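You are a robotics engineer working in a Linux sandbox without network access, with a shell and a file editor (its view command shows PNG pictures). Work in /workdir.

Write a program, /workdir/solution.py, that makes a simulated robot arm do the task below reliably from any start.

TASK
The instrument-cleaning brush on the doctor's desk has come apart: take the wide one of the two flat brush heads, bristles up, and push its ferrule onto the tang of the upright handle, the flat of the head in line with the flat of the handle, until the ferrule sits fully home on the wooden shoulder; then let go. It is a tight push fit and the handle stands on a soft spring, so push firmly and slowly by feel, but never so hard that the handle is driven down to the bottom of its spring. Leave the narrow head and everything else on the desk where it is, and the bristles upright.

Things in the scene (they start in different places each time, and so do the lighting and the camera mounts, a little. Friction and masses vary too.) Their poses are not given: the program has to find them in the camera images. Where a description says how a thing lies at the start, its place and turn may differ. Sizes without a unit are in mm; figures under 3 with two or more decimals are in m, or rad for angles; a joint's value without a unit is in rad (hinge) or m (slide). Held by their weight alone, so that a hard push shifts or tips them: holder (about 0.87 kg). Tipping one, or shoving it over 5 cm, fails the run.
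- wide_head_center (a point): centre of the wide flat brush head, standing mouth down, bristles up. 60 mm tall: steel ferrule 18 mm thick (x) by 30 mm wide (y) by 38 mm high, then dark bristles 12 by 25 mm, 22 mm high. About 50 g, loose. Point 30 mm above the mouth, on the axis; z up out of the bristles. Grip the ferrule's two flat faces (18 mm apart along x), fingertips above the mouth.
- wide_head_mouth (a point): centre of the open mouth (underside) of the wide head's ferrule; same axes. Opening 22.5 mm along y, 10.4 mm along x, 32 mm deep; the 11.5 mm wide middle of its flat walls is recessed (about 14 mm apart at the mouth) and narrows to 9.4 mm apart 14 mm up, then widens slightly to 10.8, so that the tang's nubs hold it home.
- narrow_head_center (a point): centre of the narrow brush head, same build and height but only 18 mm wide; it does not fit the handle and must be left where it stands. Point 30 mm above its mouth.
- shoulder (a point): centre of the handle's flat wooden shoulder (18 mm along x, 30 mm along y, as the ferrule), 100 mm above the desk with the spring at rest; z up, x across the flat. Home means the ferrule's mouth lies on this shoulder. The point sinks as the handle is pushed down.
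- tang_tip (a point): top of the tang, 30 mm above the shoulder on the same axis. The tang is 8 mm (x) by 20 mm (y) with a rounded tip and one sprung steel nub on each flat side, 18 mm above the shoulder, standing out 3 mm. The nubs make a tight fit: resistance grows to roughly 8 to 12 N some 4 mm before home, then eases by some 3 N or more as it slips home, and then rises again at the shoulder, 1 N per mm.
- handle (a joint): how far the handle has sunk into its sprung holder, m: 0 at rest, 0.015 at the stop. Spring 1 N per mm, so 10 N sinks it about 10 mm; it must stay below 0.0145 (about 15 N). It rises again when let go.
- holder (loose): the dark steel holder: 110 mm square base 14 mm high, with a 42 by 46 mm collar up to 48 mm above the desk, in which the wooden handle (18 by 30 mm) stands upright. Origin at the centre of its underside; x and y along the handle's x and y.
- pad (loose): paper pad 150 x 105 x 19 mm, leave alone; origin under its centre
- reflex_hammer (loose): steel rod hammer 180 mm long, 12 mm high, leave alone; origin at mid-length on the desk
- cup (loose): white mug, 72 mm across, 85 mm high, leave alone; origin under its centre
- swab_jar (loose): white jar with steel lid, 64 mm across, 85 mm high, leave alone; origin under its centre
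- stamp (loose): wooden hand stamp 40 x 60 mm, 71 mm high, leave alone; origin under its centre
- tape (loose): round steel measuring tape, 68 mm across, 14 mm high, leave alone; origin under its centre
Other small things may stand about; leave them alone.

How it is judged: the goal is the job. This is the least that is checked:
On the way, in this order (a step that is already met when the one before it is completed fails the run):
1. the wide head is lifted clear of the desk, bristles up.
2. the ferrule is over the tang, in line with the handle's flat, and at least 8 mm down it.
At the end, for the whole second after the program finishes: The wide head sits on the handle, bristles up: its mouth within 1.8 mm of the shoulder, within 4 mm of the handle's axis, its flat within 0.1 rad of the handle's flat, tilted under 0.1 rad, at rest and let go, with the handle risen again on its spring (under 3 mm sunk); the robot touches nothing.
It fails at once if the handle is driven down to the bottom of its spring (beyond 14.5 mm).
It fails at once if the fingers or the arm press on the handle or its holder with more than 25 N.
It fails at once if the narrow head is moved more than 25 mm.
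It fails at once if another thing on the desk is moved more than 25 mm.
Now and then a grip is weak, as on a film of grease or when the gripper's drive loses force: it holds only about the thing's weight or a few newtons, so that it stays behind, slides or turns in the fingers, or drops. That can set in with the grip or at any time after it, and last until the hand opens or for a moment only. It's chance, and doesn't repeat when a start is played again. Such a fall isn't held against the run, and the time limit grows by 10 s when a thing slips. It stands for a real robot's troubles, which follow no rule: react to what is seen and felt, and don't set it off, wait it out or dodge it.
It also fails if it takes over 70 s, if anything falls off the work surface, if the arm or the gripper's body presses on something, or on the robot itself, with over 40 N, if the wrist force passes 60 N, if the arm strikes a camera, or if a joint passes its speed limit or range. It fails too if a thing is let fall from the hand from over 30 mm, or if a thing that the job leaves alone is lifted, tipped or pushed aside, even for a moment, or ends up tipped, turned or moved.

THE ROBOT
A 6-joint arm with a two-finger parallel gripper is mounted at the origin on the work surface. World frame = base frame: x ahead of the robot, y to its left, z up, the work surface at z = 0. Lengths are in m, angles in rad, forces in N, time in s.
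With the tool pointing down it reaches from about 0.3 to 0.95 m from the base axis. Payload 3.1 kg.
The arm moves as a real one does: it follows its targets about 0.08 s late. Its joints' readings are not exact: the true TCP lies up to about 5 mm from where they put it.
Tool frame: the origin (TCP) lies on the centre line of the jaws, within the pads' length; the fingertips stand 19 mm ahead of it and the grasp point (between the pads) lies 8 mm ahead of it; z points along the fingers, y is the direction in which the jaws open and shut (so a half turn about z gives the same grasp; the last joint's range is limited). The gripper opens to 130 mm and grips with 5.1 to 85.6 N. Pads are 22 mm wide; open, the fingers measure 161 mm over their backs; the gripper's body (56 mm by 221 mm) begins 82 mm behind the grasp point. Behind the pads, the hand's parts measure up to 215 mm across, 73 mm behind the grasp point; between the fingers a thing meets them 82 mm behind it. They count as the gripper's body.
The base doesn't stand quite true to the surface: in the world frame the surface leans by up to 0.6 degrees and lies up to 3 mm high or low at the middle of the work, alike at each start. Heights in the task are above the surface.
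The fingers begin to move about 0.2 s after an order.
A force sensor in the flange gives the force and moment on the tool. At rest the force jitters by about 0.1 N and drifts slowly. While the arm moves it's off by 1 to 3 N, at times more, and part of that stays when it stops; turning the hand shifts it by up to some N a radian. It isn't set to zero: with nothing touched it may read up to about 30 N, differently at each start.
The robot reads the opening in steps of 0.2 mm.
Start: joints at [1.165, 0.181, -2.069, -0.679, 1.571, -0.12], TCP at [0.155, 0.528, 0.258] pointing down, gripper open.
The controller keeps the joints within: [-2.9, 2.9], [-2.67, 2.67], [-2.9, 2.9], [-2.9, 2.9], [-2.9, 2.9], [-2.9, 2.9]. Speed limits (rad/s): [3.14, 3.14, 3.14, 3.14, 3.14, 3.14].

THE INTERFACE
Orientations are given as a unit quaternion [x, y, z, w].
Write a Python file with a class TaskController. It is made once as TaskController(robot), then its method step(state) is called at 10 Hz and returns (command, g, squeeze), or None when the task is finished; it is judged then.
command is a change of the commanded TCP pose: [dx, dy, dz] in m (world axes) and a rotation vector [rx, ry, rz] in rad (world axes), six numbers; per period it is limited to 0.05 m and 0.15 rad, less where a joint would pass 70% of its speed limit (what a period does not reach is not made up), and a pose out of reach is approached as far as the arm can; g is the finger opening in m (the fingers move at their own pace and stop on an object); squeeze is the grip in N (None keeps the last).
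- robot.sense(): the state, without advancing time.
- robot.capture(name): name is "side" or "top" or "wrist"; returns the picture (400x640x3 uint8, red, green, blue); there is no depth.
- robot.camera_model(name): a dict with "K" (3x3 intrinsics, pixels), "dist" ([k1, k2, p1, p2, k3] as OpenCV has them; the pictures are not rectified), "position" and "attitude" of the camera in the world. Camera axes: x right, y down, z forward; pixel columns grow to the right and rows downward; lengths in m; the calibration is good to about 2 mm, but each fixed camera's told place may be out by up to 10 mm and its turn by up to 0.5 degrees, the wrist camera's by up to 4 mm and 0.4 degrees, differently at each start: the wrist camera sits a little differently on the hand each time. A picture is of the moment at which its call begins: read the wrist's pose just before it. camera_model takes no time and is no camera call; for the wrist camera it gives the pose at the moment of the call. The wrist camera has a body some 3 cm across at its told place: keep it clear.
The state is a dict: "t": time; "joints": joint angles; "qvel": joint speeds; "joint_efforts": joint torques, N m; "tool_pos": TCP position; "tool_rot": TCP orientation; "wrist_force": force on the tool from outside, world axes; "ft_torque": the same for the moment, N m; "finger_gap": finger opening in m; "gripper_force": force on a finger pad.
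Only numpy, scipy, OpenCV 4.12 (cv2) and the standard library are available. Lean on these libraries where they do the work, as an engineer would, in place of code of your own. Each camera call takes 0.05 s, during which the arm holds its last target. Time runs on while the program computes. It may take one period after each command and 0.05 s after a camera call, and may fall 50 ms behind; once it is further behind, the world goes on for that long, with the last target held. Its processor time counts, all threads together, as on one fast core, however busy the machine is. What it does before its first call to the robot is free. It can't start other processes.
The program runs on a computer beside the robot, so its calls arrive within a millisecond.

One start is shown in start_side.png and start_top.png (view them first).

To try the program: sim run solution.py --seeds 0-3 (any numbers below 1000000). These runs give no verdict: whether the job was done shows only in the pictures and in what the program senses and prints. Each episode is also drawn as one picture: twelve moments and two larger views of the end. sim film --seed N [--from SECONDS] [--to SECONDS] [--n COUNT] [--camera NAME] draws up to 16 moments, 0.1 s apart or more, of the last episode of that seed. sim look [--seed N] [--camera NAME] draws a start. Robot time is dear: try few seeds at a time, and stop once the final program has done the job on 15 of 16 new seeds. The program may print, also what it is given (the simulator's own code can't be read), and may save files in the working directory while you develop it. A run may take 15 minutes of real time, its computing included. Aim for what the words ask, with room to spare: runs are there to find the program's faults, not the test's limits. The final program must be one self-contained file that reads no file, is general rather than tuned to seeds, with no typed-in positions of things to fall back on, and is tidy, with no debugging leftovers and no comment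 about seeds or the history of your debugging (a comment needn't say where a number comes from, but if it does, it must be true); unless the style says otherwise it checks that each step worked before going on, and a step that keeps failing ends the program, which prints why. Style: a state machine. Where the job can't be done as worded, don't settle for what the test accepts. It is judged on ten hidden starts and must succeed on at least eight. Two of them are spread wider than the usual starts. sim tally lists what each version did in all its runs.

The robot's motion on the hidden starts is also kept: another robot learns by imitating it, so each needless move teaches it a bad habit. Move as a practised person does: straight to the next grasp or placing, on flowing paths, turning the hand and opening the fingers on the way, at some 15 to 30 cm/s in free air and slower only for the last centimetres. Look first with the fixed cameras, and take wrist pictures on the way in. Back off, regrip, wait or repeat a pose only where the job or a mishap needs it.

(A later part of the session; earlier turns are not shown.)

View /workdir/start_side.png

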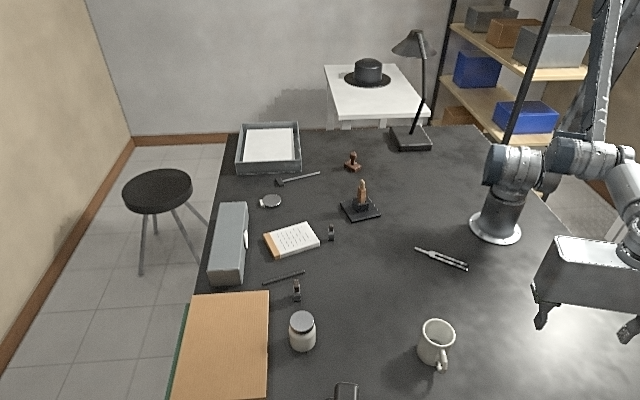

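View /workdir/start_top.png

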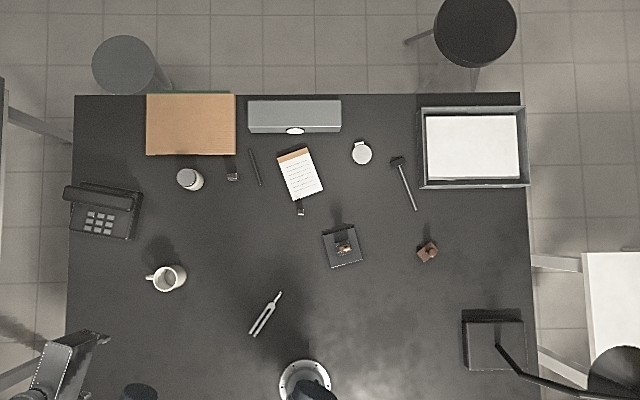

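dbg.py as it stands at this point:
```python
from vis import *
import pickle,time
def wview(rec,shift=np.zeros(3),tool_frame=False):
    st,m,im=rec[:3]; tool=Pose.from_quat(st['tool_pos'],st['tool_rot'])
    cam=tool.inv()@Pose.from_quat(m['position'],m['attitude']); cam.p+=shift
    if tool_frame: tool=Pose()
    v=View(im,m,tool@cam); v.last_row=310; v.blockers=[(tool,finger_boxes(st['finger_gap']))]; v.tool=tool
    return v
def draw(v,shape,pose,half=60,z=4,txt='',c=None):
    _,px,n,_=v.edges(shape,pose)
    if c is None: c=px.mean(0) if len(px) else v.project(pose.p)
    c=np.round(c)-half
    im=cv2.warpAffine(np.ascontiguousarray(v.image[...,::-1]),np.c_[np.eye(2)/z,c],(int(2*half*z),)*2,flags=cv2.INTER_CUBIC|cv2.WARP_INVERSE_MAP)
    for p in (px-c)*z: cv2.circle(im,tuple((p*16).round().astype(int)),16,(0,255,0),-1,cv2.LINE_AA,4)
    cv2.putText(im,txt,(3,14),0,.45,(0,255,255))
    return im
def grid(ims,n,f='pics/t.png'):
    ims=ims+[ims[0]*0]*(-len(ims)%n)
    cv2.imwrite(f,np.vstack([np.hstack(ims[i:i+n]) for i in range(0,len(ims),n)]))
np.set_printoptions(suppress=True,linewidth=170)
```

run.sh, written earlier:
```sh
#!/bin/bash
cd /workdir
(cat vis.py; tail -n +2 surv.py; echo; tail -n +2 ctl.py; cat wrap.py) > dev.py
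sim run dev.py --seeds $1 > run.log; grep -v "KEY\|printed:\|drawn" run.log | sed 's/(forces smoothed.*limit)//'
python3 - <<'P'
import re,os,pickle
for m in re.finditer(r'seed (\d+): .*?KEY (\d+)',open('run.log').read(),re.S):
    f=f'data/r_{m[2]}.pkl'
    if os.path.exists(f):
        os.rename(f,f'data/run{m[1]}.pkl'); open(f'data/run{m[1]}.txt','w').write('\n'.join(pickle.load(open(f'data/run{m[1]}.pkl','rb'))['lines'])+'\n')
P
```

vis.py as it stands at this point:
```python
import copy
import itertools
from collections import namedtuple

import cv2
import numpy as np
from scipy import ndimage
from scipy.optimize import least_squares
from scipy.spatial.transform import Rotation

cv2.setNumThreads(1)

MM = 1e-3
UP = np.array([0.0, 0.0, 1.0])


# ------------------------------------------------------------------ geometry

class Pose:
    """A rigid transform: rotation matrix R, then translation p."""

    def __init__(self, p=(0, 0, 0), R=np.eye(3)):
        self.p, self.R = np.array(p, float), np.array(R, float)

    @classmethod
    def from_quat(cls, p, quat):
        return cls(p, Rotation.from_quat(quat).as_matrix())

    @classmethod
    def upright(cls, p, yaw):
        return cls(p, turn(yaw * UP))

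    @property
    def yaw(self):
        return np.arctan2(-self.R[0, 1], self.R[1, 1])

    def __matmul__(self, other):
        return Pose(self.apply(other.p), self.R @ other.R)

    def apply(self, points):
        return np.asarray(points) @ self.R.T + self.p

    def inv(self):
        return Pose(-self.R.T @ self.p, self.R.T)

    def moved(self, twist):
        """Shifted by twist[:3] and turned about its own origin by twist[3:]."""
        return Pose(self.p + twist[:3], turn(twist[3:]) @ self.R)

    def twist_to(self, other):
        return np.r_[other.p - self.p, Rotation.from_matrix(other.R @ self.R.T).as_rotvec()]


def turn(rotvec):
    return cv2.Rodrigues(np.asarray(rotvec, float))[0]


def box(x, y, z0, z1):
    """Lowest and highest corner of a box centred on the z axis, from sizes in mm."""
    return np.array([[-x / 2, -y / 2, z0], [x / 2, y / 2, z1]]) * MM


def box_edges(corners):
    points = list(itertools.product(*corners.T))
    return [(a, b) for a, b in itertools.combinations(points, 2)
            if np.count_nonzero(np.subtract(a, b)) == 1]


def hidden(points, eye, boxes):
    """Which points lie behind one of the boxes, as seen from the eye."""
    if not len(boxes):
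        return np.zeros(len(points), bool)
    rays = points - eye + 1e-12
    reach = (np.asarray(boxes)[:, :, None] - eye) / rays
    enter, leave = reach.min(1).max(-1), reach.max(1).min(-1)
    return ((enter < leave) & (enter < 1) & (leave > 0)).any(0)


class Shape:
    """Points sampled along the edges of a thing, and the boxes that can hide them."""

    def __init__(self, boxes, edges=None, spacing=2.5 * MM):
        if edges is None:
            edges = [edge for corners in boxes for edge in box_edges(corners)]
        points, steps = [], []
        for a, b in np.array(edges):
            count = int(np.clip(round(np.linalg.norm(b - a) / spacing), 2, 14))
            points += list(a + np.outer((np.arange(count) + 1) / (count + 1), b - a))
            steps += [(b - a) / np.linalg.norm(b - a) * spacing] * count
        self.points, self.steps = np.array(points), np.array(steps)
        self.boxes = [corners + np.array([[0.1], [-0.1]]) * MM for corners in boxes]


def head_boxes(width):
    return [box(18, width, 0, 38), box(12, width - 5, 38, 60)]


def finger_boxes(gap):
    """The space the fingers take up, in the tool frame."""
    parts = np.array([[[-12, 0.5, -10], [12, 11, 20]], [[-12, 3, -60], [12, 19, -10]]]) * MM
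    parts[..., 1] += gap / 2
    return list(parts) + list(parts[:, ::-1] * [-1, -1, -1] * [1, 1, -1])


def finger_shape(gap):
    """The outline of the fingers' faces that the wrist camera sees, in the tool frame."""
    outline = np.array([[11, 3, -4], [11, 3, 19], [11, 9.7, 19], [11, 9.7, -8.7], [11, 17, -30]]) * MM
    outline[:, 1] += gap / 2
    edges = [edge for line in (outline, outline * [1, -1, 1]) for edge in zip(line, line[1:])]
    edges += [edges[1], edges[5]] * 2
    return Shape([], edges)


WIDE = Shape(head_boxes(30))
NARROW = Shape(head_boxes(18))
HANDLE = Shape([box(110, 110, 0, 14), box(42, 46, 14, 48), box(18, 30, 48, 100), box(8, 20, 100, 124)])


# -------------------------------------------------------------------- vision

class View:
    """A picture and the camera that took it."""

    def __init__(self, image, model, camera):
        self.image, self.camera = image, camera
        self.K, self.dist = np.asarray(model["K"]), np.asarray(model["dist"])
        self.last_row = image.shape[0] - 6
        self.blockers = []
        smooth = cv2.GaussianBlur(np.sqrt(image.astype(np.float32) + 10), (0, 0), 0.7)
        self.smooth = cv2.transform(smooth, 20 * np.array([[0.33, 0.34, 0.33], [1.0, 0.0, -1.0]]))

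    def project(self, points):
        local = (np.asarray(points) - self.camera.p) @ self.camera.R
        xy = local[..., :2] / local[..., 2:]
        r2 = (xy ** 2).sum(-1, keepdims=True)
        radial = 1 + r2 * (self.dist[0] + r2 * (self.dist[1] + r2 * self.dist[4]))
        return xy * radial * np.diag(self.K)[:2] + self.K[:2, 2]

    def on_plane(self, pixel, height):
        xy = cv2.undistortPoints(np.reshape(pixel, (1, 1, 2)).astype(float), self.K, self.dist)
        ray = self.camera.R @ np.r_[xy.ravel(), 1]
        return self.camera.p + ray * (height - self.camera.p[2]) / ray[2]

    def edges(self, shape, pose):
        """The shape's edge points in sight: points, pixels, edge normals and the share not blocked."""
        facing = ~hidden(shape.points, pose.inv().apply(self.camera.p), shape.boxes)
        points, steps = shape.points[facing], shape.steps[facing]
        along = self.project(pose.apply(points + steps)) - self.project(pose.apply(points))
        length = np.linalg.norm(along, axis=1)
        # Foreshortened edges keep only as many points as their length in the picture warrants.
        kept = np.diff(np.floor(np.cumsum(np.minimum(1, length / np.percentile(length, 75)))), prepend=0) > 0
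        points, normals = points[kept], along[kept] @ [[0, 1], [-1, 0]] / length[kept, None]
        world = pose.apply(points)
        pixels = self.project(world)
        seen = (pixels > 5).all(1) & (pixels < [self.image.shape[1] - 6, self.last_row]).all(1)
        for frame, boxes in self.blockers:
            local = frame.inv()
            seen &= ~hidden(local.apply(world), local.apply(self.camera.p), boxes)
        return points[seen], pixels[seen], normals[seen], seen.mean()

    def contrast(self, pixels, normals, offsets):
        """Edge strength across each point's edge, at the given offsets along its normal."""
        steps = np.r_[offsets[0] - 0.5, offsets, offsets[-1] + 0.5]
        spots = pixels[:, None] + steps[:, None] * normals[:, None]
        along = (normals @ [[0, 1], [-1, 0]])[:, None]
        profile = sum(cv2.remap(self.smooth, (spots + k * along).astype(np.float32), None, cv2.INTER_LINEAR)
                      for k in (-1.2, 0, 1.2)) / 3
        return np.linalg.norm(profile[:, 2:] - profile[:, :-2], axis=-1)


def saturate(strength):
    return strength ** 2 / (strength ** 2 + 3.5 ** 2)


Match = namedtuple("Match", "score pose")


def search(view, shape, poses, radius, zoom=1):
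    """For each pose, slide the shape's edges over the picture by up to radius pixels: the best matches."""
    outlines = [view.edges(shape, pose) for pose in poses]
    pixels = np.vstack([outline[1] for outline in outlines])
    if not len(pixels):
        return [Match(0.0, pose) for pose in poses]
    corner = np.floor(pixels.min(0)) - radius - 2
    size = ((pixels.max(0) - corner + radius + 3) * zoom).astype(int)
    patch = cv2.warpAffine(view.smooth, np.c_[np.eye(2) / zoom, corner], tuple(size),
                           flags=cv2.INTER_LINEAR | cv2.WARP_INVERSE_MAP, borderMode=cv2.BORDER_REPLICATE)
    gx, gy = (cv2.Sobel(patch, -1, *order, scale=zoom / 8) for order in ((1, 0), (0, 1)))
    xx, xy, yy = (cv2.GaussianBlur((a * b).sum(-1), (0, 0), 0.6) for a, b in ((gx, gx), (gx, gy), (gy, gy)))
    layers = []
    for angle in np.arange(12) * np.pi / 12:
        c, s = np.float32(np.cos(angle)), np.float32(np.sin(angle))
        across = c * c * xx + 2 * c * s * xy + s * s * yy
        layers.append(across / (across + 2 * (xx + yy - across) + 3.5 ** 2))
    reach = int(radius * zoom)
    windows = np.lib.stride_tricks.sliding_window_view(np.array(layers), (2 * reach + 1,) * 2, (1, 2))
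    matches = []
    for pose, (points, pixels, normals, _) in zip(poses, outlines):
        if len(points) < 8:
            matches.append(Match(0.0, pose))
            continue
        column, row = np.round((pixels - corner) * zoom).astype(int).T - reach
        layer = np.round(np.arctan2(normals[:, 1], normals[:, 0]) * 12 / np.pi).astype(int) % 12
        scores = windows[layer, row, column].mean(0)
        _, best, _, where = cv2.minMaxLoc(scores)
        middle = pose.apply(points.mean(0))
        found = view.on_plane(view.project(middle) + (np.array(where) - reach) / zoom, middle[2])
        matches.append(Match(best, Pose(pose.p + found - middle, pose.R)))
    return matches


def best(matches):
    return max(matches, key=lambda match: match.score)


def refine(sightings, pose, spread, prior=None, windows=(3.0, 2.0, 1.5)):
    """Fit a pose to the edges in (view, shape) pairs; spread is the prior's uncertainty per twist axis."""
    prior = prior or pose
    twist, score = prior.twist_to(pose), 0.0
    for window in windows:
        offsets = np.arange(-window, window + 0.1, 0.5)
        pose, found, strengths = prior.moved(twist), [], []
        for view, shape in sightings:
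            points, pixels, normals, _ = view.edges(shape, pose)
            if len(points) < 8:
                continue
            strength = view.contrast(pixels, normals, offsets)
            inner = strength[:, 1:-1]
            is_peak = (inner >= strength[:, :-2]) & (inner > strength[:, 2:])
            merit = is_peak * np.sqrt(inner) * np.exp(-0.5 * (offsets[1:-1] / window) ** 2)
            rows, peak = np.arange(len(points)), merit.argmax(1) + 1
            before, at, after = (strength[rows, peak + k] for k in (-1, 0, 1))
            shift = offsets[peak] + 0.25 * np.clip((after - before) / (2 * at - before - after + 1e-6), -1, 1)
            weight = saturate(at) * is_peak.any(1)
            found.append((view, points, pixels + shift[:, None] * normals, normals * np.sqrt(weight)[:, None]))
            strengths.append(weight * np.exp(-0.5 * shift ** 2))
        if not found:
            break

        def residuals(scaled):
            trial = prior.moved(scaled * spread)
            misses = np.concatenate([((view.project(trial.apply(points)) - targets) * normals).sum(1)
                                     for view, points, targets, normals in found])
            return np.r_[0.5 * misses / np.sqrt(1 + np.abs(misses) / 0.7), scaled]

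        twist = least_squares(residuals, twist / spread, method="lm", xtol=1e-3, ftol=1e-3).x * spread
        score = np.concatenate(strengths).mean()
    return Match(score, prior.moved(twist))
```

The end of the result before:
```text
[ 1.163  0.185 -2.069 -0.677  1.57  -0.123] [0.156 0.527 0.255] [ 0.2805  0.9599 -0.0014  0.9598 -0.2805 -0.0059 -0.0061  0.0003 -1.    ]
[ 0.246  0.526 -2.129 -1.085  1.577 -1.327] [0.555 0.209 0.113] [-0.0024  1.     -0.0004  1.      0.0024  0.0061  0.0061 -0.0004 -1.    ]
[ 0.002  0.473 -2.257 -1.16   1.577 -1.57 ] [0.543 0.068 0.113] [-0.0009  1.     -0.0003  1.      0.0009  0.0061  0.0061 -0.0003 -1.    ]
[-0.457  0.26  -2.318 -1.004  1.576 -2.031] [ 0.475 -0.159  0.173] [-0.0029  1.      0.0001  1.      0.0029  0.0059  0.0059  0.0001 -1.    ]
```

```bash
cd /workdir; ./run.sh 5-6; cat data/run5.txt data/run6.txt
```

```text
seed 5: ran (15.93 s, 0.18 s of it while the program computed)
  peaks : {'wrist_N': 11.88, 'joint_speed': 0.45}
seed 6: ran (16.23 s, 0.18 s of it while the program computed)
  peaks : {'wrist_N': 11.17, 'joint_speed': 0.27}
2 run
0.00 [-1] survey
0.00 [2] mount [-3.8525 -1.137  -1.4738] 0.6316
0.00 [2] handle [ 0.476  -0.0336 -0.    ] -0.2094 (([0.4248 0.0672 0.    ] -0.7854) ([0.4525 0.2605 0.    ] -0.2618))
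0.00 [2] approach
1.73 [3] mount [-3.8412 -1.2357 -1.4283] 0.7159
2.38 [4] head ((0.7111 [0.425  0.072  0.0002] -0.9732) (0.7185 [ 0.4301  0.0753 -0.    ] 0.6201))
2.73 [4] descend
3.13 [5] head 0.6637 [0.4249 0.0719 0.0001] -0.9833 [0.4264 0.0725 0.1223] 0.0402
3.48 [6] mount [-3.8654 -1.2841 -1.3121] 0.7739
3.48 [6] head 0.6319 [ 0.4248  0.0716 -0.0011] -0.9985 [0.4258 0.0738 0.0856] 0.0400
4.03 [6] grasp
4.03 [7] head 0.6848 [ 0.4252  0.0715 -0.0005] -0.9860 [0.4249 0.072  0.0362] 0.0400
4.48 [7] gap 0.0178 59.9904
4.48 [7] held0 [0.0006 0.0004 0.0348]
4.48 [8] held 0.6766 [0.0005 0.0006 0.0348] [-0.0002  0.0001 -0.0001]
4.48 [8] carry
5.03 [9] held 0.6404 [0.0005 0.0006 0.0349] [-0.0001 -0.0001 -0.0001]
6.28 [10] handle 0.6254 0.5406 [ 0.476  -0.0377  0.0999] -0.2322
6.83 [11] held 0.5739 [0.0002 0.0003 0.0348] [ 0.0001  0.0008 -0.0001]
6.83 [11] handle 0.5770 [ 0.4759 -0.0376  0.1   ] -0.2331
7.18 [12] held 0.6105 [0.0002 0.0003 0.0348] [-0.      0.0006 -0.0001]
7.18 [12] handle 0.5751 [ 0.476  -0.0373  0.0998] -0.2280
7.33 [12] push
7.73 [12] push [  0.4529  -0.052  -34.7948] [ 0.0258 -0.1019  0.1434] 0.0178
7.83 [12] push [  0.5145  -0.0363 -33.7399] [-0.1547 -0.1955  0.0536] 0.0178
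7.93 [12] push [  0.5099  -0.0659 -32.53  ] [-0.1926 -0.0333  0.1784] 0.0178
8.03 [12] push [  0.5112  -0.0726 -31.3285] [ 0.0491 -0.1001 -0.077 ] 0.0178
8.13 [12] push [  0.5144  -0.0715 -30.1357] [ 0.4239 -0.4121 -0.2742] 0.0178
8.23 [12] push [  0.5103  -0.0726 -28.9423] [-0.1752  0.0314  0.0814] 0.0178
8.38 [13] push [  0.4423   0.0056 -27.7551] [ 0.1185  0.2334 -0.0007] 0.0178
8.48 [13] push [  0.4169  -0.0612 -26.5733] [-0.0688  0.0431 -0.1639] 0.0178
8.58 [13] push [  0.3537  -0.0826 -25.353 ] [ 0.3551  0.4162 -0.2071] 0.0178
8.68 [13] push [  0.1301  -0.0447 -24.1477] [-0.0839  0.5383  0.0869] 0.0178
8.78 [13] push [ -0.0824  -0.0078 -22.946 ] [-0.1452 -0.1221 -0.4776] 0.0178
8.88 [13] push [ -0.2115   0.0157 -21.7501] [-0.129  -0.0743 -0.5911] 0.0178
8.98 [13] push [ -0.2683   0.0327 -20.5562] [-0.3407  0.0371 -0.1699] 0.0178
9.08 [13] push [ -0.2748   0.0305 -19.3561] [ 0.0731 -0.2218 -0.3891] 0.0178
9.18 [13] push [ -0.275    0.0615 -18.1781] [ 0.0141  0.2809 -0.5898] 0.0178
9.28 [13] push [ -0.2709   0.1758 -17.0629] [-0.1403  0.31   -0.6973] 0.0178
9.43 [14] push [ -0.2733   0.235  -15.8823] [-0.1143 -0.0055 -1.2161] 0.0178
9.53 [14] push [ -0.2732   0.2189 -14.7412] [-0.5663  0.051  -1.8097] 0.0178
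9.63 [14] push [ -0.2723   0.2252 -13.5458] [-0.1618  0.4214 -2.3368] 0.0178
9.73 [14] push [ -0.275    0.224  -12.3379] [-0.058   0.4475 -2.9674] 0.0178
9.83 [14] push [ -0.2758   0.2292 -11.1356] [-0.15    0.1272 -3.5702] 0.0178
9.93 [14] push [-0.2746  0.2243 -9.925 ] [-0.188   0.3917 -3.6632] 0.0178
10.03 [14] push [-0.275   0.2082 -8.7098] [-0.3475  0.489  -4.119 ] 0.0178
10.13 [14] push [-0.2692  0.2008 -7.5022] [ 0.2385  0.8591 -4.9128] 0.0178
10.23 [14] push [-0.2666  0.1627 -6.2824] [-0.1133  1.2861 -4.9911] 0.0178
10.33 [14] push [-0.2664  0.1625 -5.0963] [-0.2768  0.974  -6.1442] 0.0178
10.48 [15] push [-0.2412  0.2007 -3.8805] [-0.1656  0.5179 -6.4842] 0.0178
10.58 [15] push [-0.2077  0.2276 -2.7826] [-0.7075  0.6693 -6.9939] 0.0178
10.68 [15] push [-0.1492  0.2463 -1.6165] [-0.4316  0.1213 -7.3733] 0.0178
10.78 [15] push [-0.0925  0.2338 -0.614 ] [-0.6583  0.9028 -8.2004] 0.0178
10.88 [15] push [-0.0562  0.25    0.0131] [-1.1841  0.0018 -8.6712] 0.0178
10.98 [15] push [-0.0189  0.2612  0.6176] [-0.4142  0.2584 -8.7991] 0.0178
11.08 [15] push [0.0147 0.2676 1.2212] [-0.4693  0.5701 -9.1115] 0.0178
11.18 [15] push [0.0477 0.2726 1.8264] [-0.6232  0.5667 -8.6107] 0.0178
11.28 [15] push [0.0839 0.2684 2.4397] [-0.5973  0.1649 -8.4782] 0.0178
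11.38 [15] push [0.1466 0.1518 3.177 ] [-0.0112  1.2087 -7.3904] 0.0178
11.53 [16] push [ 0.1921 -0.0498  4.075 ] [ 0.0105  2.2569 -5.7075] 0.0178
11.63 [16] push [ 0.2045 -0.0891  4.9092] [ 0.6032  2.4401 -5.5869] 0.0178
11.73 [16] push [ 0.2414 -0.0578  5.9936] [-0.3082  1.9143 -7.245 ] 0.0178
11.83 [16] push [ 0.2393 -0.0374  6.9102] [-0.0253  0.9377 -7.4471] 0.0178
11.93 [16] push [ 0.2433 -0.0173  7.476 ] [-0.3799  0.8537 -8.0093] 0.0178
12.03 [16] push [ 0.242  -0.0037  8.0408] [-0.3188  0.8849 -8.9233] 0.0178
12.13 [16] push [0.2436 0.0178 8.5993] [-0.3747  0.9144 -9.1139] 0.0178
12.23 [16] push [0.2454 0.0353 9.1719] [ 0.0768  0.4033 -9.8914] 0.0178
12.33 [16] push [0.2478 0.0496 9.7495] [ -0.3904  -0.6317 -10.6388] 0.0178
12.43 [16] push [ 0.2476  0.0656 10.3296] [ -0.2878  -0.5128 -10.7236] 0.0178
12.58 [17] push [ 0.2519  0.0814 10.9353] [ -0.2806  -0.8573 -11.4489] 0.0178
12.68 [17] push [ 0.2523  0.0932 11.4923] [ -0.798   -1.0445 -11.999 ] 0.0178
12.78 [17] push [ 0.2534  0.1145 12.0737] [ -0.3634  -1.2203 -12.8377] 0.0178
13.38 [17] rest [ 4.3363 -1.3111  1.6295]
0.00 [-1] survey
0.00 [2] mount [-0.8056 -1.6364  3.1134] 0.8828
0.00 [2] handle [ 0.4749 -0.1619 -0.    ] -0.2094 (([0.5388 0.067  0.    ] -0.2618) ([0.5529 0.2008 0.    ] 0.2618))
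0.00 [2] approach
1.93 [3] mount [-0.8314 -1.6108  3.2795] 0.8708
2.58 [4] head ((0.6683 [0.5433 0.0707 0.0006] -0.0978) (0.6862 [ 0.5449  0.0761 -0.0008] -1.6102))
2.93 [4] descend
3.33 [5] head 0.6598 [0.5432 0.0703 0.0003] -0.1033 [0.5442 0.0709 0.1228] 0.0402
3.68 [6] mount [-0.8597 -1.571   3.3425] 0.8736
3.68 [6] head 0.7103 [ 0.543   0.0696 -0.0007] -0.1027 [0.5435 0.0731 0.0857] 0.0400
4.23 [6] grasp
4.23 [7] head 0.6641 [ 0.5432  0.0699 -0.0003] -0.0954 [0.5426 0.0704 0.0366] 0.0400
4.68 [7] gap 0.0178 59.9793
4.68 [7] held0 [0.0002 0.0003 0.0351]
4.68 [8] held 0.6007 [0.0003 0.0002 0.0351] [-0.0001  0.0001 -0.0002]
4.68 [8] carry
5.23 [9] held 0.6555 [0.0002 0.0001 0.0351] [ 0.0001  0.0003 -0.0002]
6.58 [10] handle 0.6402 0.5342 [ 0.479  -0.1634  0.0999] -0.1536
7.13 [11] held 0.6316 [0.0002 0.0002 0.0351] [ 0.0002 -0.     -0.0001]
7.13 [11] handle 0.5275 [ 0.4789 -0.1638  0.0999] -0.1769
7.48 [12] held 0.6653 [0.0002 0.0001 0.0351] [ 0.0002  0.     -0.0001]
7.48 [12] handle 0.4951 [ 0.4787 -0.1636  0.0998] -0.1723
7.63 [12] push
8.03 [12] push [ -0.265   -0.076  -34.7289] [-0.1808 -0.1891  0.2675] 0.0178
8.13 [12] push [ -0.2754  -0.0427 -33.6888] [-0.4269 -0.384  -0.1823] 0.0178
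8.23 [12] push [ -0.2641  -0.0644 -32.4846] [-0.3339  0.087   0.008 ] 0.0178
8.33 [12] push [ -0.2634  -0.0686 -31.2912] [-0.0224 -0.5291 -0.1011] 0.0178
8.43 [12] push [ -0.2665  -0.0619 -30.1073] [ 0.3233 -0.0514 -0.176 ] 0.0178
8.53 [12] push [ -0.1884  -0.041  -28.9239] [ 0.0685 -0.3529 -0.1944] 0.0178
8.68 [13] push [  0.053    0.0749 -27.7421] [ 0.3326 -0.1928 -0.6428] 0.0178
8.78 [13] push [  0.1881   0.0306 -26.5659] [ 0.057  -0.201  -0.3228] 0.0178
8.88 [13] push [  0.2275   0.0084 -25.3467] [-0.182  -0.392  -0.0091] 0.0178
8.98 [13] push [  0.2298   0.0112 -24.1377] [ 0.4478 -0.2823 -0.3647] 0.0178
9.08 [13] push [  0.2294   0.0197 -22.9427] [ 0.1425  0.3704 -0.3279] 0.0178
9.18 [13] push [  0.2265   0.024  -21.7472] [-0.5701  0.0841  0.0999] 0.0178
9.28 [13] push [  0.2268   0.0273 -20.5516] [-0.5928 -0.1429  0.2543] 0.0178
9.38 [13] push [  0.2281   0.0281 -19.3526] [-0.7282  0.3262  0.3792] 0.0178
9.48 [13] push [  0.342    0.2249 -18.2705] [-0.2676  0.7416  0.1051] 0.0178
9.58 [13] push [  0.8291   0.4374 -17.122 ] [-0.1012  1.0131 -0.5358] 0.0178
9.73 [14] push [  0.9493   0.4945 -15.9135] [ 0.1321  0.131  -0.3903] 0.0178
9.83 [14] push [  0.5821   0.4439 -14.8097] [ 0.1528  1.3729 -0.8707] 0.0178
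9.93 [14] push [  0.2957   0.4181 -13.6498] [ 0.4652  1.2498 -1.4969] 0.0178
10.03 [14] push [  0.0051   0.3478 -12.4455] [ 1.0369  2.4813 -1.8267] 0.0178
10.13 [14] push [ -0.25     0.2855 -11.2378] [ 0.9026  2.2128 -2.871 ] 0.0178
10.23 [14] push [ -0.4474   0.2308 -10.0279] [ 0.4327  3.2402 -3.1373] 0.0178
10.33 [14] push [-0.5621  0.1815 -8.8091] [ 0.1189  3.2311 -3.663 ] 0.0178
10.43 [14] push [-0.6035  0.131  -7.5723] [-0.3769  3.33   -4.3995] 0.0178
10.53 [14] push [-0.5972  0.0869 -6.334 ] [ 0.0677  4.0835 -4.9636] 0.0178
10.63 [14] push [-0.5785  0.0378 -5.0929] [-0.3354  3.9001 -5.7211] 0.0178
10.78 [15] push [-0.5597  0.0097 -3.8198] [-0.3582  4.0595 -6.3825] 0.0178
10.88 [15] push [-0.5536  0.0179 -2.6951] [ 0.0286  4.3298 -6.3112] 0.0178
10.98 [15] push [-0.5665  0.0794 -1.5788] [-0.0421  3.4496 -7.3397] 0.0178
11.08 [15] push [-0.574   0.0694 -0.5707] [-0.3057  4.3976 -7.6886] 0.0178
11.18 [15] push [-0.5828  0.1128  0.0155] [-0.2889  4.1787 -7.7171] 0.0178
11.28 [15] push [-0.5785  0.0695  0.6735] [-0.3304  4.0871 -7.8091] 0.0178
11.38 [15] push [-0.5725  0.1298  1.2371] [-0.3059  4.0467 -8.5125] 0.0178
11.48 [15] push [-0.5302  0.0855  1.9116] [-0.5288  4.3421 -8.2669] 0.0178
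11.58 [15] push [-0.5251  0.135   2.4723] [-0.7165  4.3975 -8.6026] 0.0178
11.68 [15] push [-0.5187  0.175   3.0298] [-0.5389  4.0856 -9.121 ] 0.0178
11.83 [16] push [-0.5183  0.2117  3.6126] [-0.548   3.6972 -9.7338] 0.0178
11.93 [16] push [-0.4332  0.0782  4.3519] [-0.803   4.3229 -8.4544] 0.0178
12.03 [16] push [-0.2161 -0.1343  5.3157] [ 0.0575  5.5116 -5.4081] 0.0178
12.13 [16] push [-0.1531 -0.3211  6.2959] [-0.2786  4.9572 -6.0151] 0.0178
12.23 [16] push [-0.1609 -0.2908  7.3478] [ 0.0682  3.9785 -7.1567] 0.0178
12.33 [16] push [-0.1668 -0.2698  8.2469] [ 0.178   3.5686 -7.9943] 0.0178
12.43 [16] push [-0.1738 -0.2453  8.8107] [ 0.1937  3.3002 -8.7825] 0.0178
12.53 [16] push [-0.1552 -0.2229  9.3638] [-0.442   2.821  -9.6535] 0.0178
12.63 [16] push [-0.1488 -0.1973  9.9253] [-0.617   2.4868 -9.9149] 0.0178
12.73 [16] push [-0.1457 -0.1765 10.4951] [-0.5504  1.6541 -9.9659] 0.0178
12.88 [17] push [-0.1476 -0.1571 11.0943] [ -0.2741   1.0235 -10.7398] 0.0178
12.98 [17] push [-0.149  -0.1459 11.6481] [ -0.0338   0.966  -10.7962] 0.0178
13.08 [17] push [-0.1449 -0.1194 12.2196] [ -0.5296   0.8757 -11.1393] 0.0178
13.68 [17] rest [ 3.9564 -2.4442  2.7092]
```

```bash
cd /workdir; cat > show.py <<'E'
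from dbg import *
import sys
ims=[]
for s in sys.argv[1].split(','):
    d=pickle.load(open(f'data/run{s}.pkl','rb'))
    for i in map(int,sys.argv[2].split(',')):
        im=cv2.resize(d['pics'][i][2][150:330,270:420,::-1],None,fx=2.5,fy=2.5,interpolation=cv2.INTER_CUBIC); cv2.putText(im,f'{s}:{i}',(3,14),0,.5,(0,255,255)); ims.append(im)
grid(ims,5)
E
python3 show.py 5,6 7,8,9,10,12,14,17,18,19,20; ls pics
```

View /workdir/pics/t.png

```text
film_28_5.png
film_28_6.png
film_30_5.png
film_30_6.png
look_1.png
look_2.png
m_side0.png
m_side1.png
m_top0.png
m_top1.png
t.png
t2.png
```

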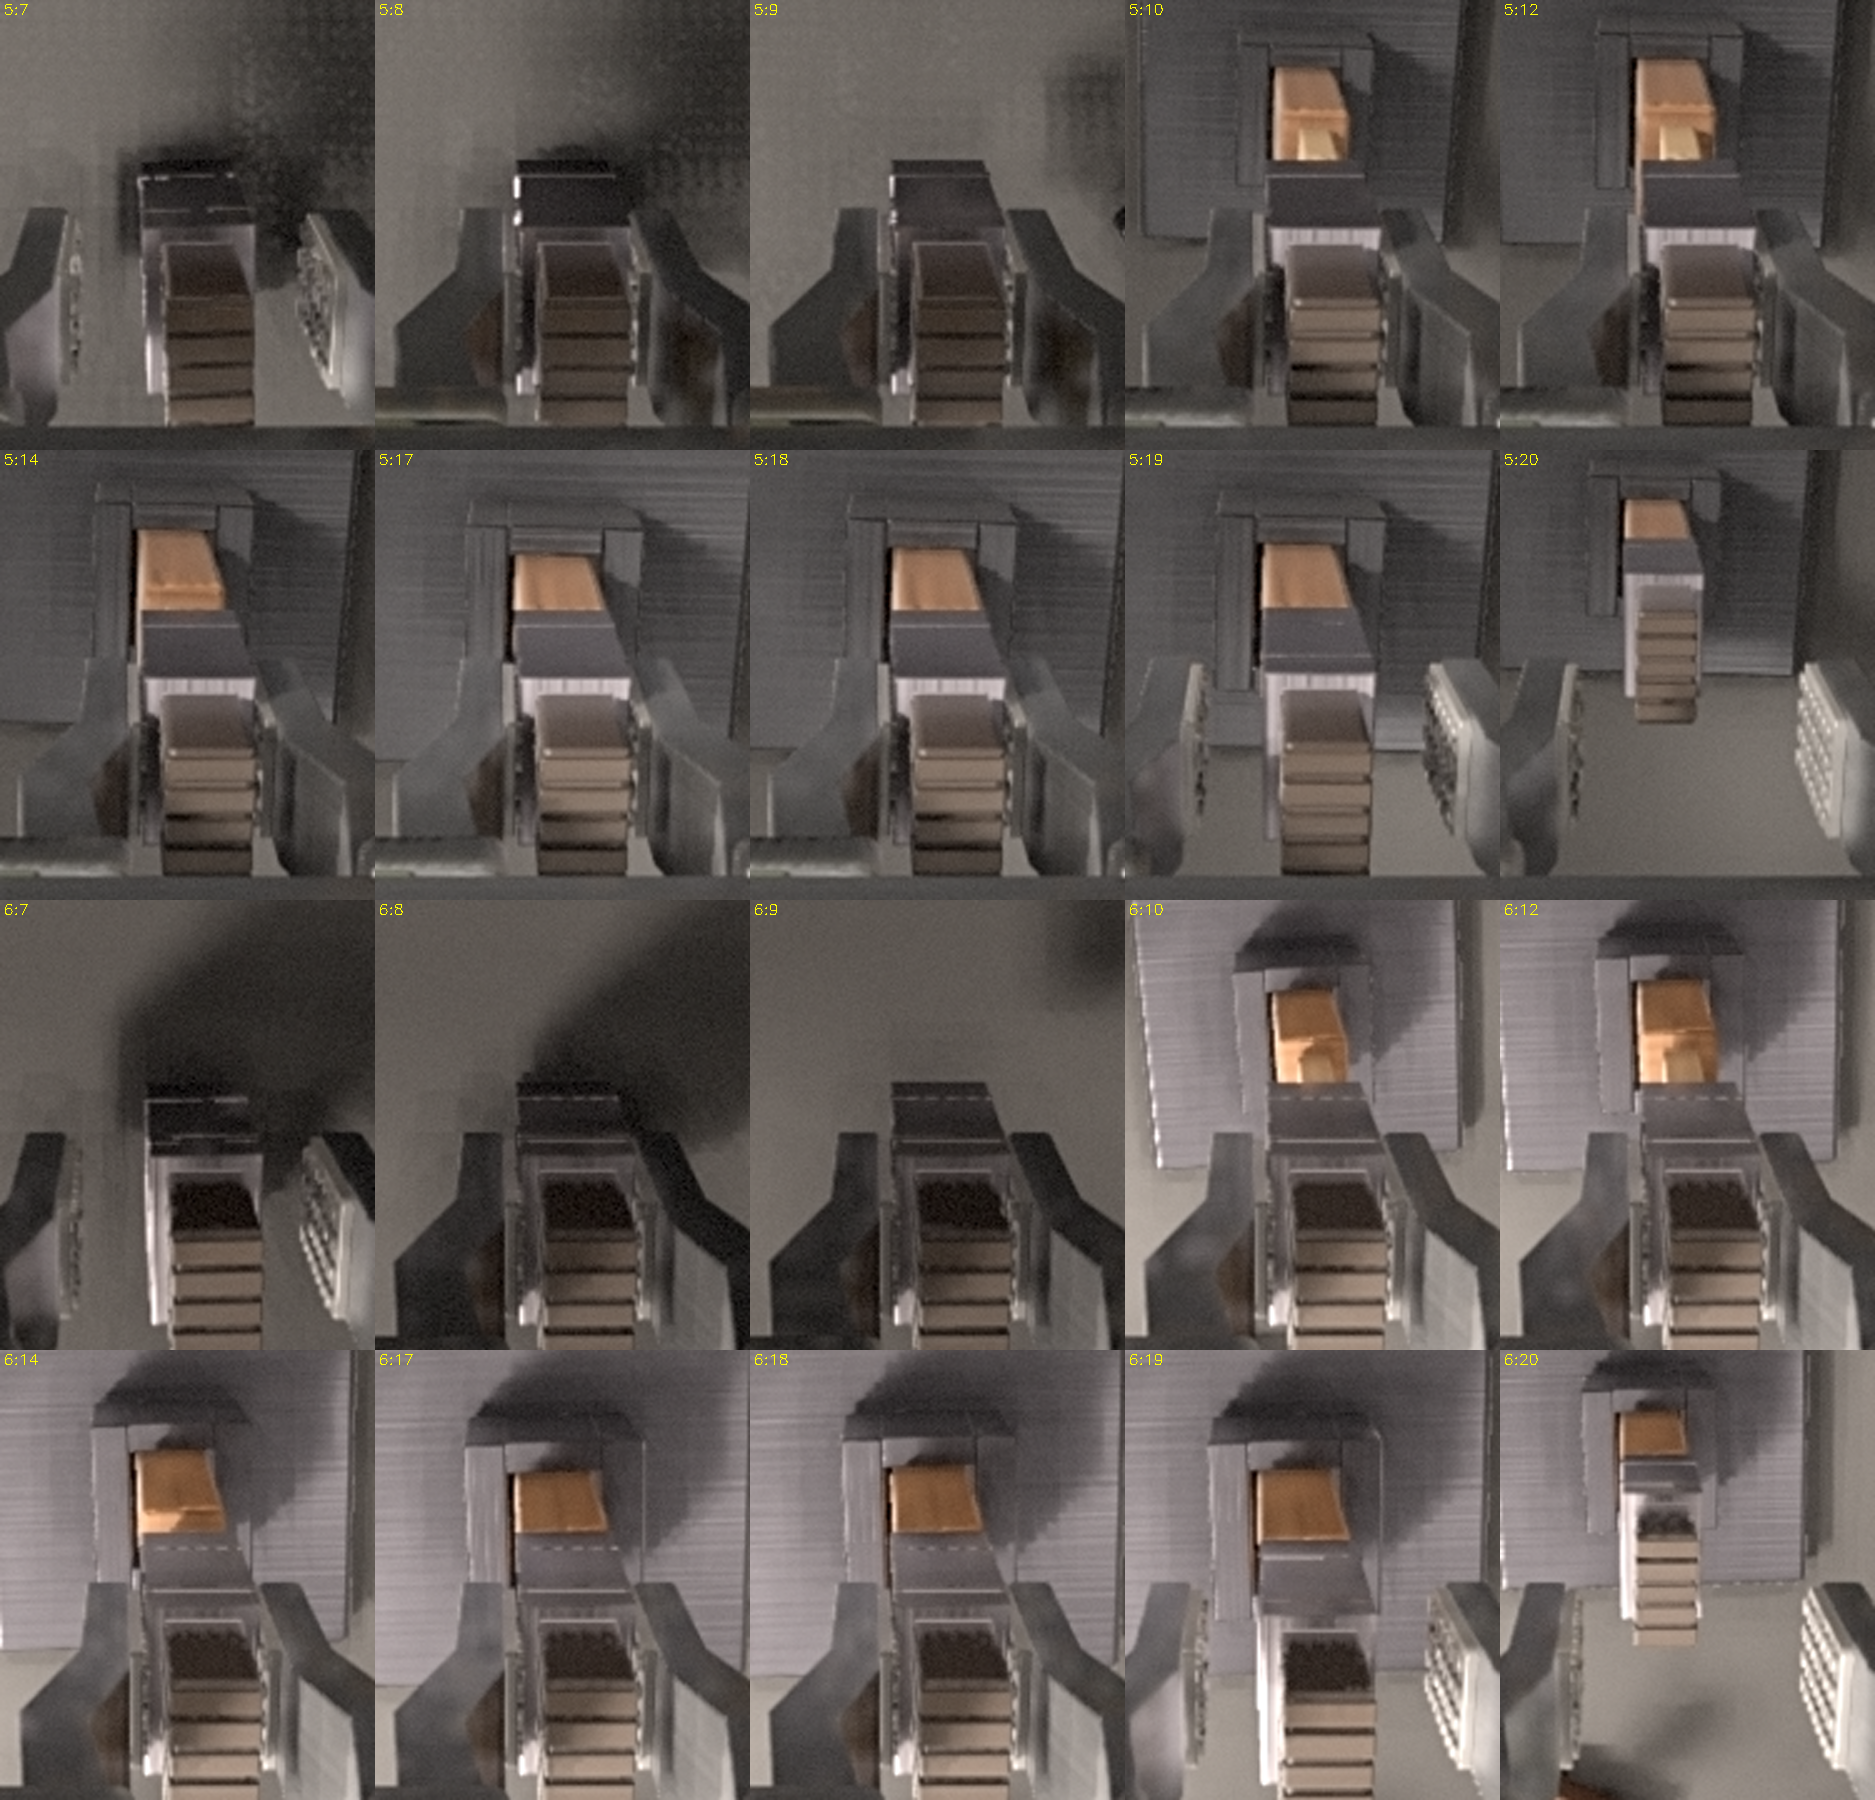

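```bash
cd /workdir; cat > t7.py <<'E'
from dbg import *
ims=[]
for f,shift,P in (('data/p1_45684536.pkl',[-3.87,-1.28,-1.3],(.4762,-.0375,-.258)),('data/p1_48222453.pkl',[-.86,-1.57,3.3],(.479,-.1635,-.165))):
    hs,H,log=pickle.load(open(f,'rb'))
    v=wview(log[28],np.array(shift)*1e-3)
    m=refine([(v,HANDLE)],Pose.upright([P[0],P[1],0],P[2]),np.array([.005,.005,.0002,.001,.001,.2]),windows=(3,3,2,2,1.5)); print(m.pose.p,m.pose.yaw)
    ims.append(draw(v,HANDLE,m.pose,80,6))
    for z in (.014,):
        g=np.dstack(np.meshgrid(np.arange(-64,64,.1334),np.arange(64,-64,-.1334)))*1e-3
        uv=v.project(m.pose.apply(np.dstack([g,np.full(g.shape[:2],z)]))).astype(np.float32)
        im=cv2.convertScaleAbs(cv2.remap(v.image[...,::-1].copy(),uv,None,cv2.INTER_CUBIC),alpha=1.6)
        for a in (67,892):
            for b in range(0,960,40): im[a,b:b+10]=im[b:b+10,a]=(0,255,0)
        ims.append(im)
grid(ims,2)
E
python3 t7.py
```

View /workdir/pics/t.png

```text
[ 0.4761149  -0.03752381 -0.00000273] -0.2361037615845166
[ 0.4790625  -0.16317174  0.00000078] -0.14927490847573457
```

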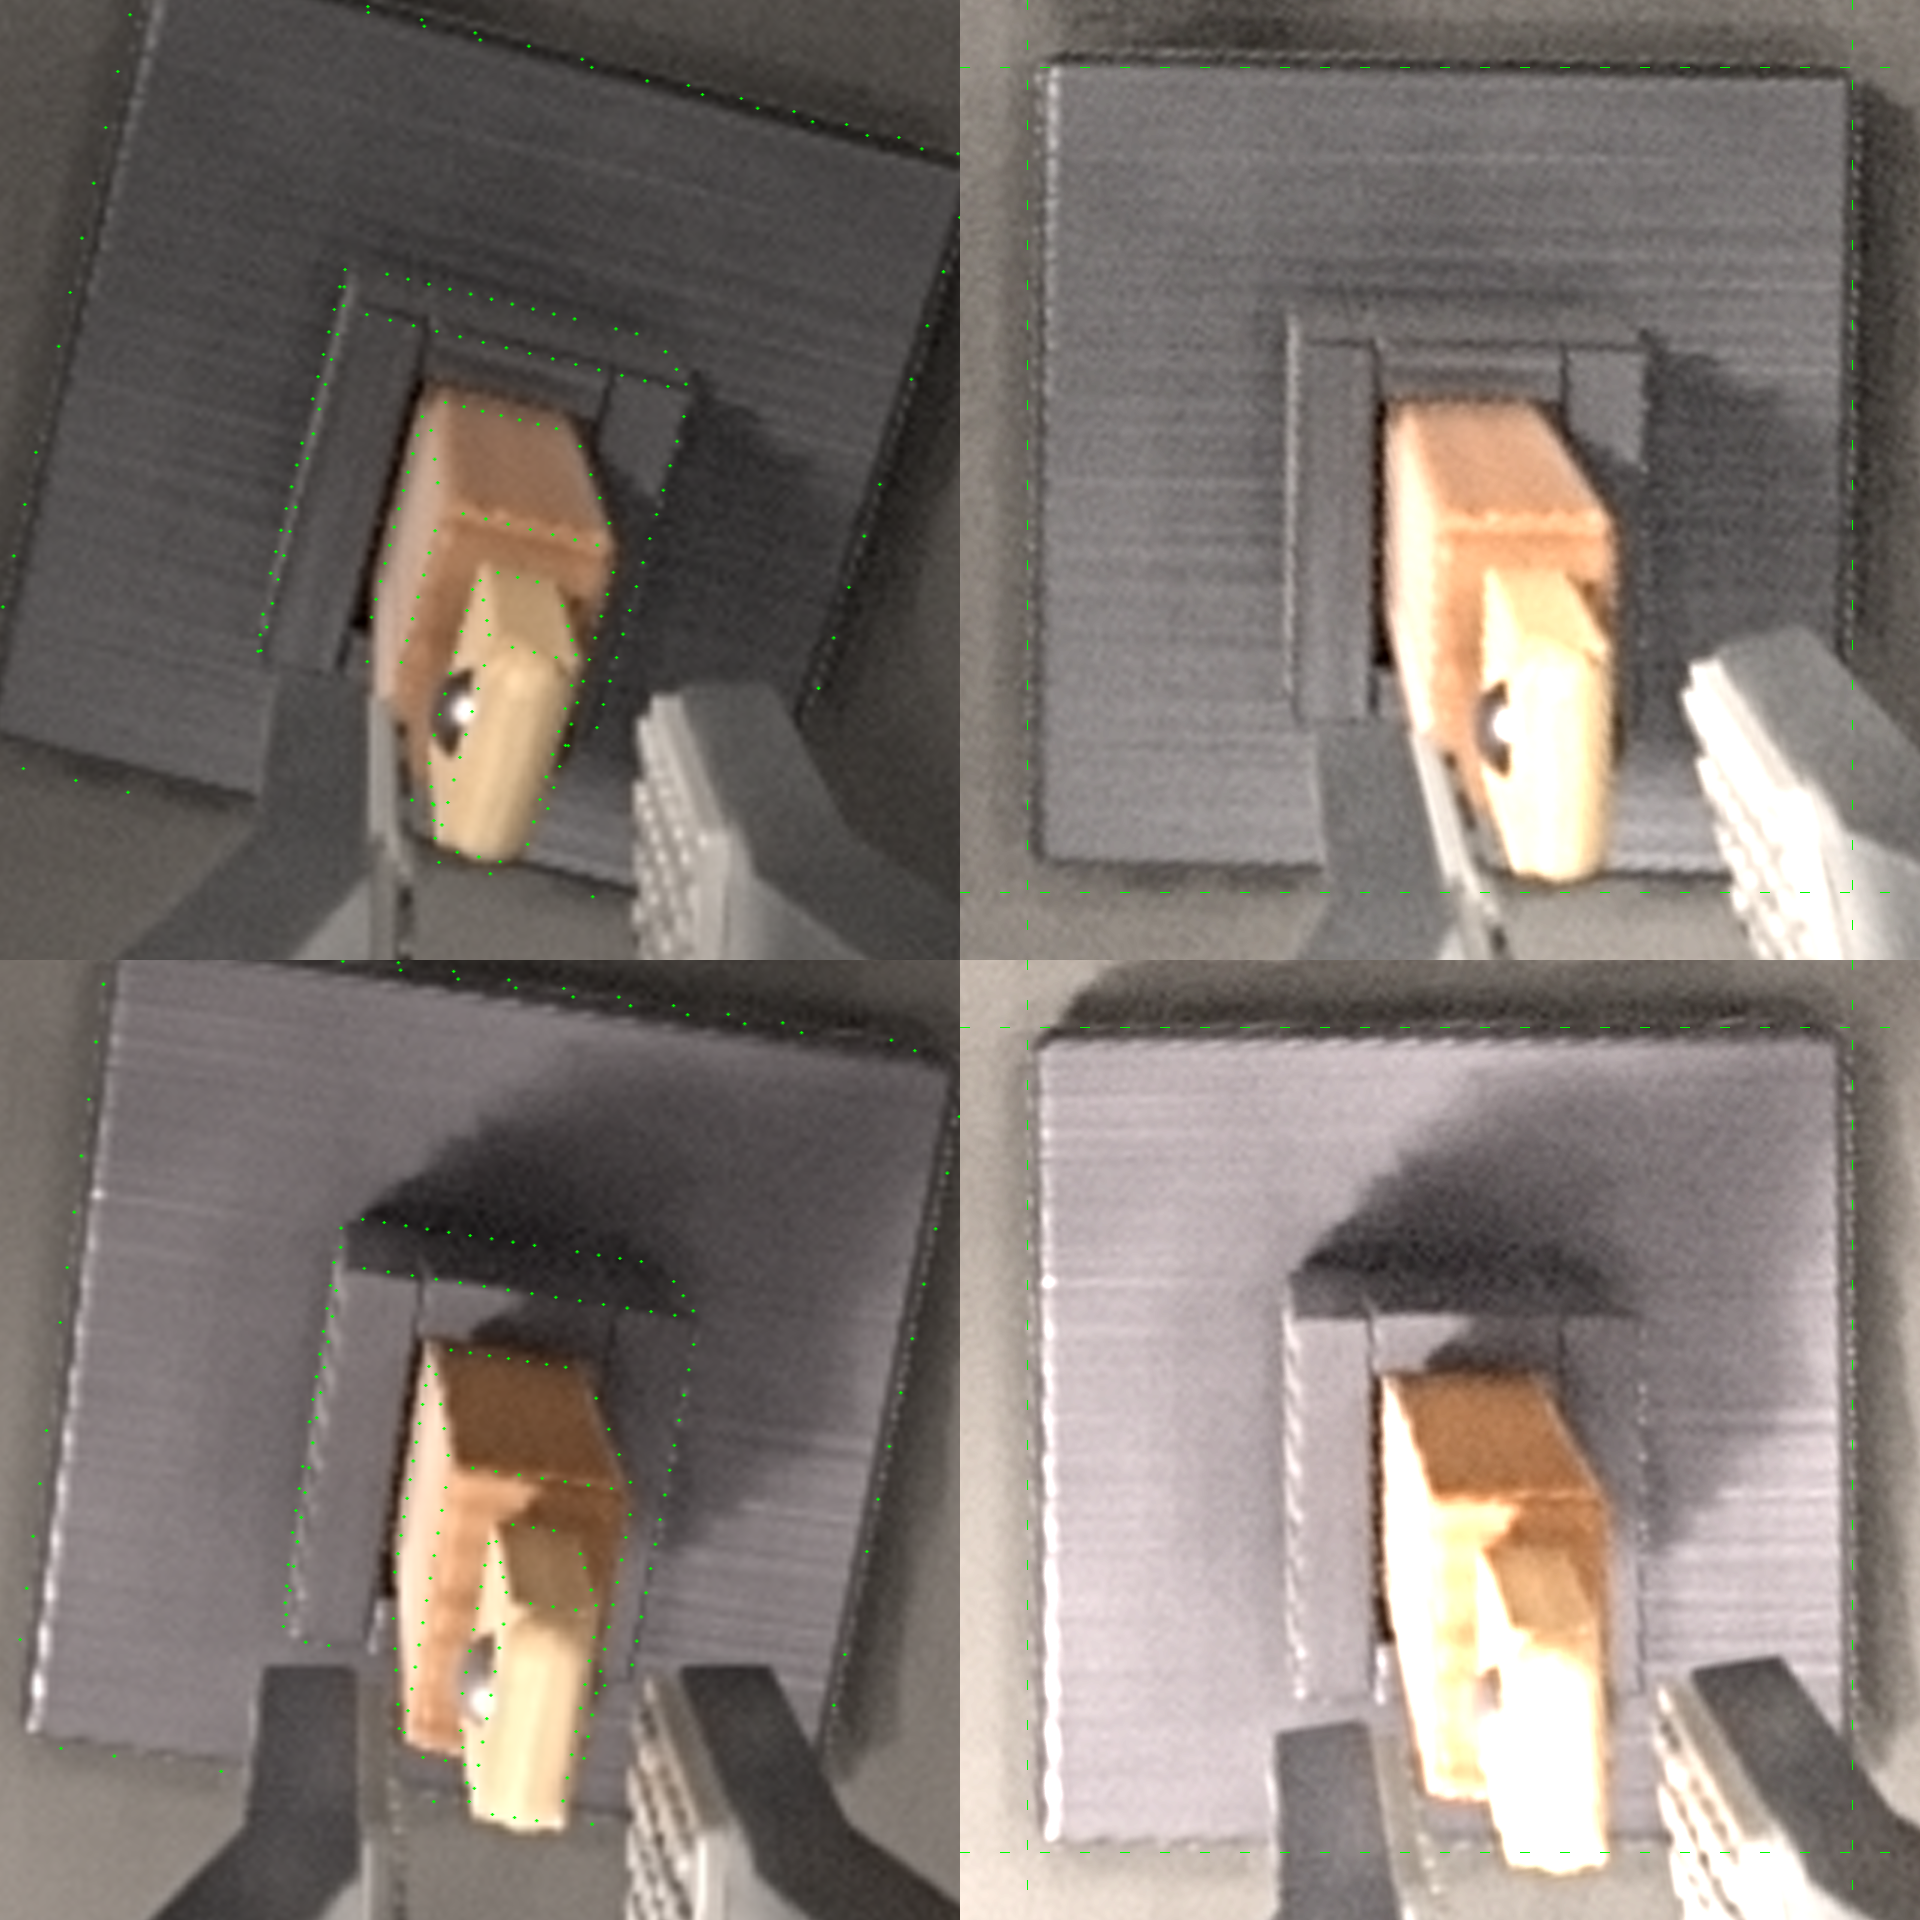

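```bash
cd /workdir; python3 - <<'E'
s=open('vis.py').read()
s=s.replace('''WIDE = Shape(''','''def handle_shape():
    """The holder and handle; the sizes are those of the faces inside their bevels."""
    base, collar, slot = box(107, 107, 0, 14), box(41.5, 45.5, 14, 48), box(20, 32, 14, 48)
    wood, tang = box(18, 30, 48, 100), box(8, 20, 100, 126)
    edges = [(a, b) for part in (base, slot) for a, b in box_edges(part) if a[2] == b[2] == part[1, 2]]
    edges += [(a, b) for a, b in box_edges(wood) if b[2] == wood[1, 2]]
    edges += [(a, b) for a, b in box_edges(tang) if a[2] == tang[0, 2]]
    return Shape([base, collar, wood, tang], edges + box_edges(collar))


WIDE = Shape(''')
s=s.replace("HANDLE = Shape([box(110, 110, 0, 14), box(42, 46, 14, 48), box(18, 30, 48, 100), box(8, 20, 100, 124)])","HANDLE = handle_shape()")
s=s.replace('''        self.blockers = []
        smooth''','''        self.blockers = []
        smooth''')
s=s.replace('''def saturate(''','''class WristView(View):
    """A wrist picture; mount is the camera's offset from its told place, in the tool frame."""

    def __init__(self, image, model, state, mount):
        self.tool, self.gap = Pose.from_quat(state["tool_pos"], state["tool_rot"]), state["finger_gap"]
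        self.told = self.tool.inv() @ Pose.from_quat(model["position"], model["attitude"])
        super().__init__(image, model, self.tool @ Pose(mount) @ self.told)
        self.last_row = 310   # the gripper's body fills the picture below this
        self.blockers = [(self.tool, finger_boxes(self.gap))]

    def from_tool(self, mount, fingers_block=True):
        """The same picture with the tool frame as its world."""
        view = copy.copy(self)
        view.camera = Pose(mount) @ self.told
        view.blockers = [(Pose(), finger_boxes(self.gap))] if fingers_block else []
        return view

    def past(self, held):
        """The same picture with the held head in the way."""
        view = copy.copy(self)
        view.blockers = self.blockers + [(self.tool @ held, [box(21, 33, -1.5, 62)])]
        return view


def saturate(''')
s=s.replace('''    return list(parts) + list(parts[:, ::-1] * [-1, -1, -1] * [1, 1, -1])''','''    return list(parts) + list(np.sort(parts * [1, -1, 1], axis=1))''')
open('vis.py','w').write(s)
E
cat > t8.py <<'E'
from dbg import *
for s,shift,P in ((5,[-3.87,-1.28,-1.3],(.4762,-.0375,-.25)),(6,[-.86,-1.57,3.3],(.479,-.1635,-.165))):
    d=pickle.load(open(f'data/run{s}.pkl','rb'))
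    for i in (10,11,12,13):
        st,m,im,_=d['pics'][i]; v=WristView(im,m,st,np.array(shift)*1e-3).past(Pose([0,0,.035],np.array([[0,1,0],[1,0,0],[0,0,-1.]])))
        for sz in (.0005,.01):
            f=refine([(v,HANDLE)],Pose.upright([P[0],P[1],0],P[2]),np.array([.005,.005,sz,.004,.004,.2])); print(s,i,round(f.score,2),(f.pose.apply([0,0,.1])*1e3).round(1),round(f.pose.yaw,3),end=' | ')
        print()
E
python3 t8.py; python3 -c "
from dbg import *
print(finger_boxes(.04))"
```

```text
5 10 0.64 [476.  -36.9 100. ] -0.259 | 5 10 0.63 [476.1 -37.   99.1] -0.259 | 
5 11 0.61 [476.1 -37.  100. ] -0.254 | 5 11 0.63 [476.4 -37.6  97.3] -0.243 | 
5 12 0.67 [475.9 -36.8 100. ] -0.257 | 5 12 0.67 [475.9 -37.   99.1] -0.257 | 
5 13 0.63 [475.7 -36.9 100. ] -0.257 | 5 13 0.64 [475.8 -36.8 100.1] -0.257 | 
6 10 0.71 [ 479.3 -163.1   99.9] -0.143 | 6 10 0.74 [ 479.2 -163.6   97.6] -0.141 | 
6 11 0.69 [ 479.2 -163.2   99.9] -0.143 | 6 11 0.71 [ 479.2 -163.6   97.1] -0.141 | 
6 12 0.67 [ 479.1 -163.2   99.9] -0.144 | 6 12 0.7 [ 479.2 -163.6   97.3] -0.141 | 
6 13 0.65 [ 479.3 -163.2   99.9] -0.147 | 6 13 0.7 [ 479.3 -163.6   97.3] -0.143 | 
[array([[-0.012 ,  0.0205, -0.01  ],
       [ 0.012 ,  0.031 ,  0.02  ]]), array([[-0.012,  0.023, -0.06 ],
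       [ 0.012,  0.039, -0.01 ]]), array([[-0.012 , -0.031 , -0.01  ],
       [ 0.012 , -0.0205,  0.02  ]]), array([[-0.012, -0.039, -0.06 ],
       [ 0.012, -0.023, -0.01 ]])]
```

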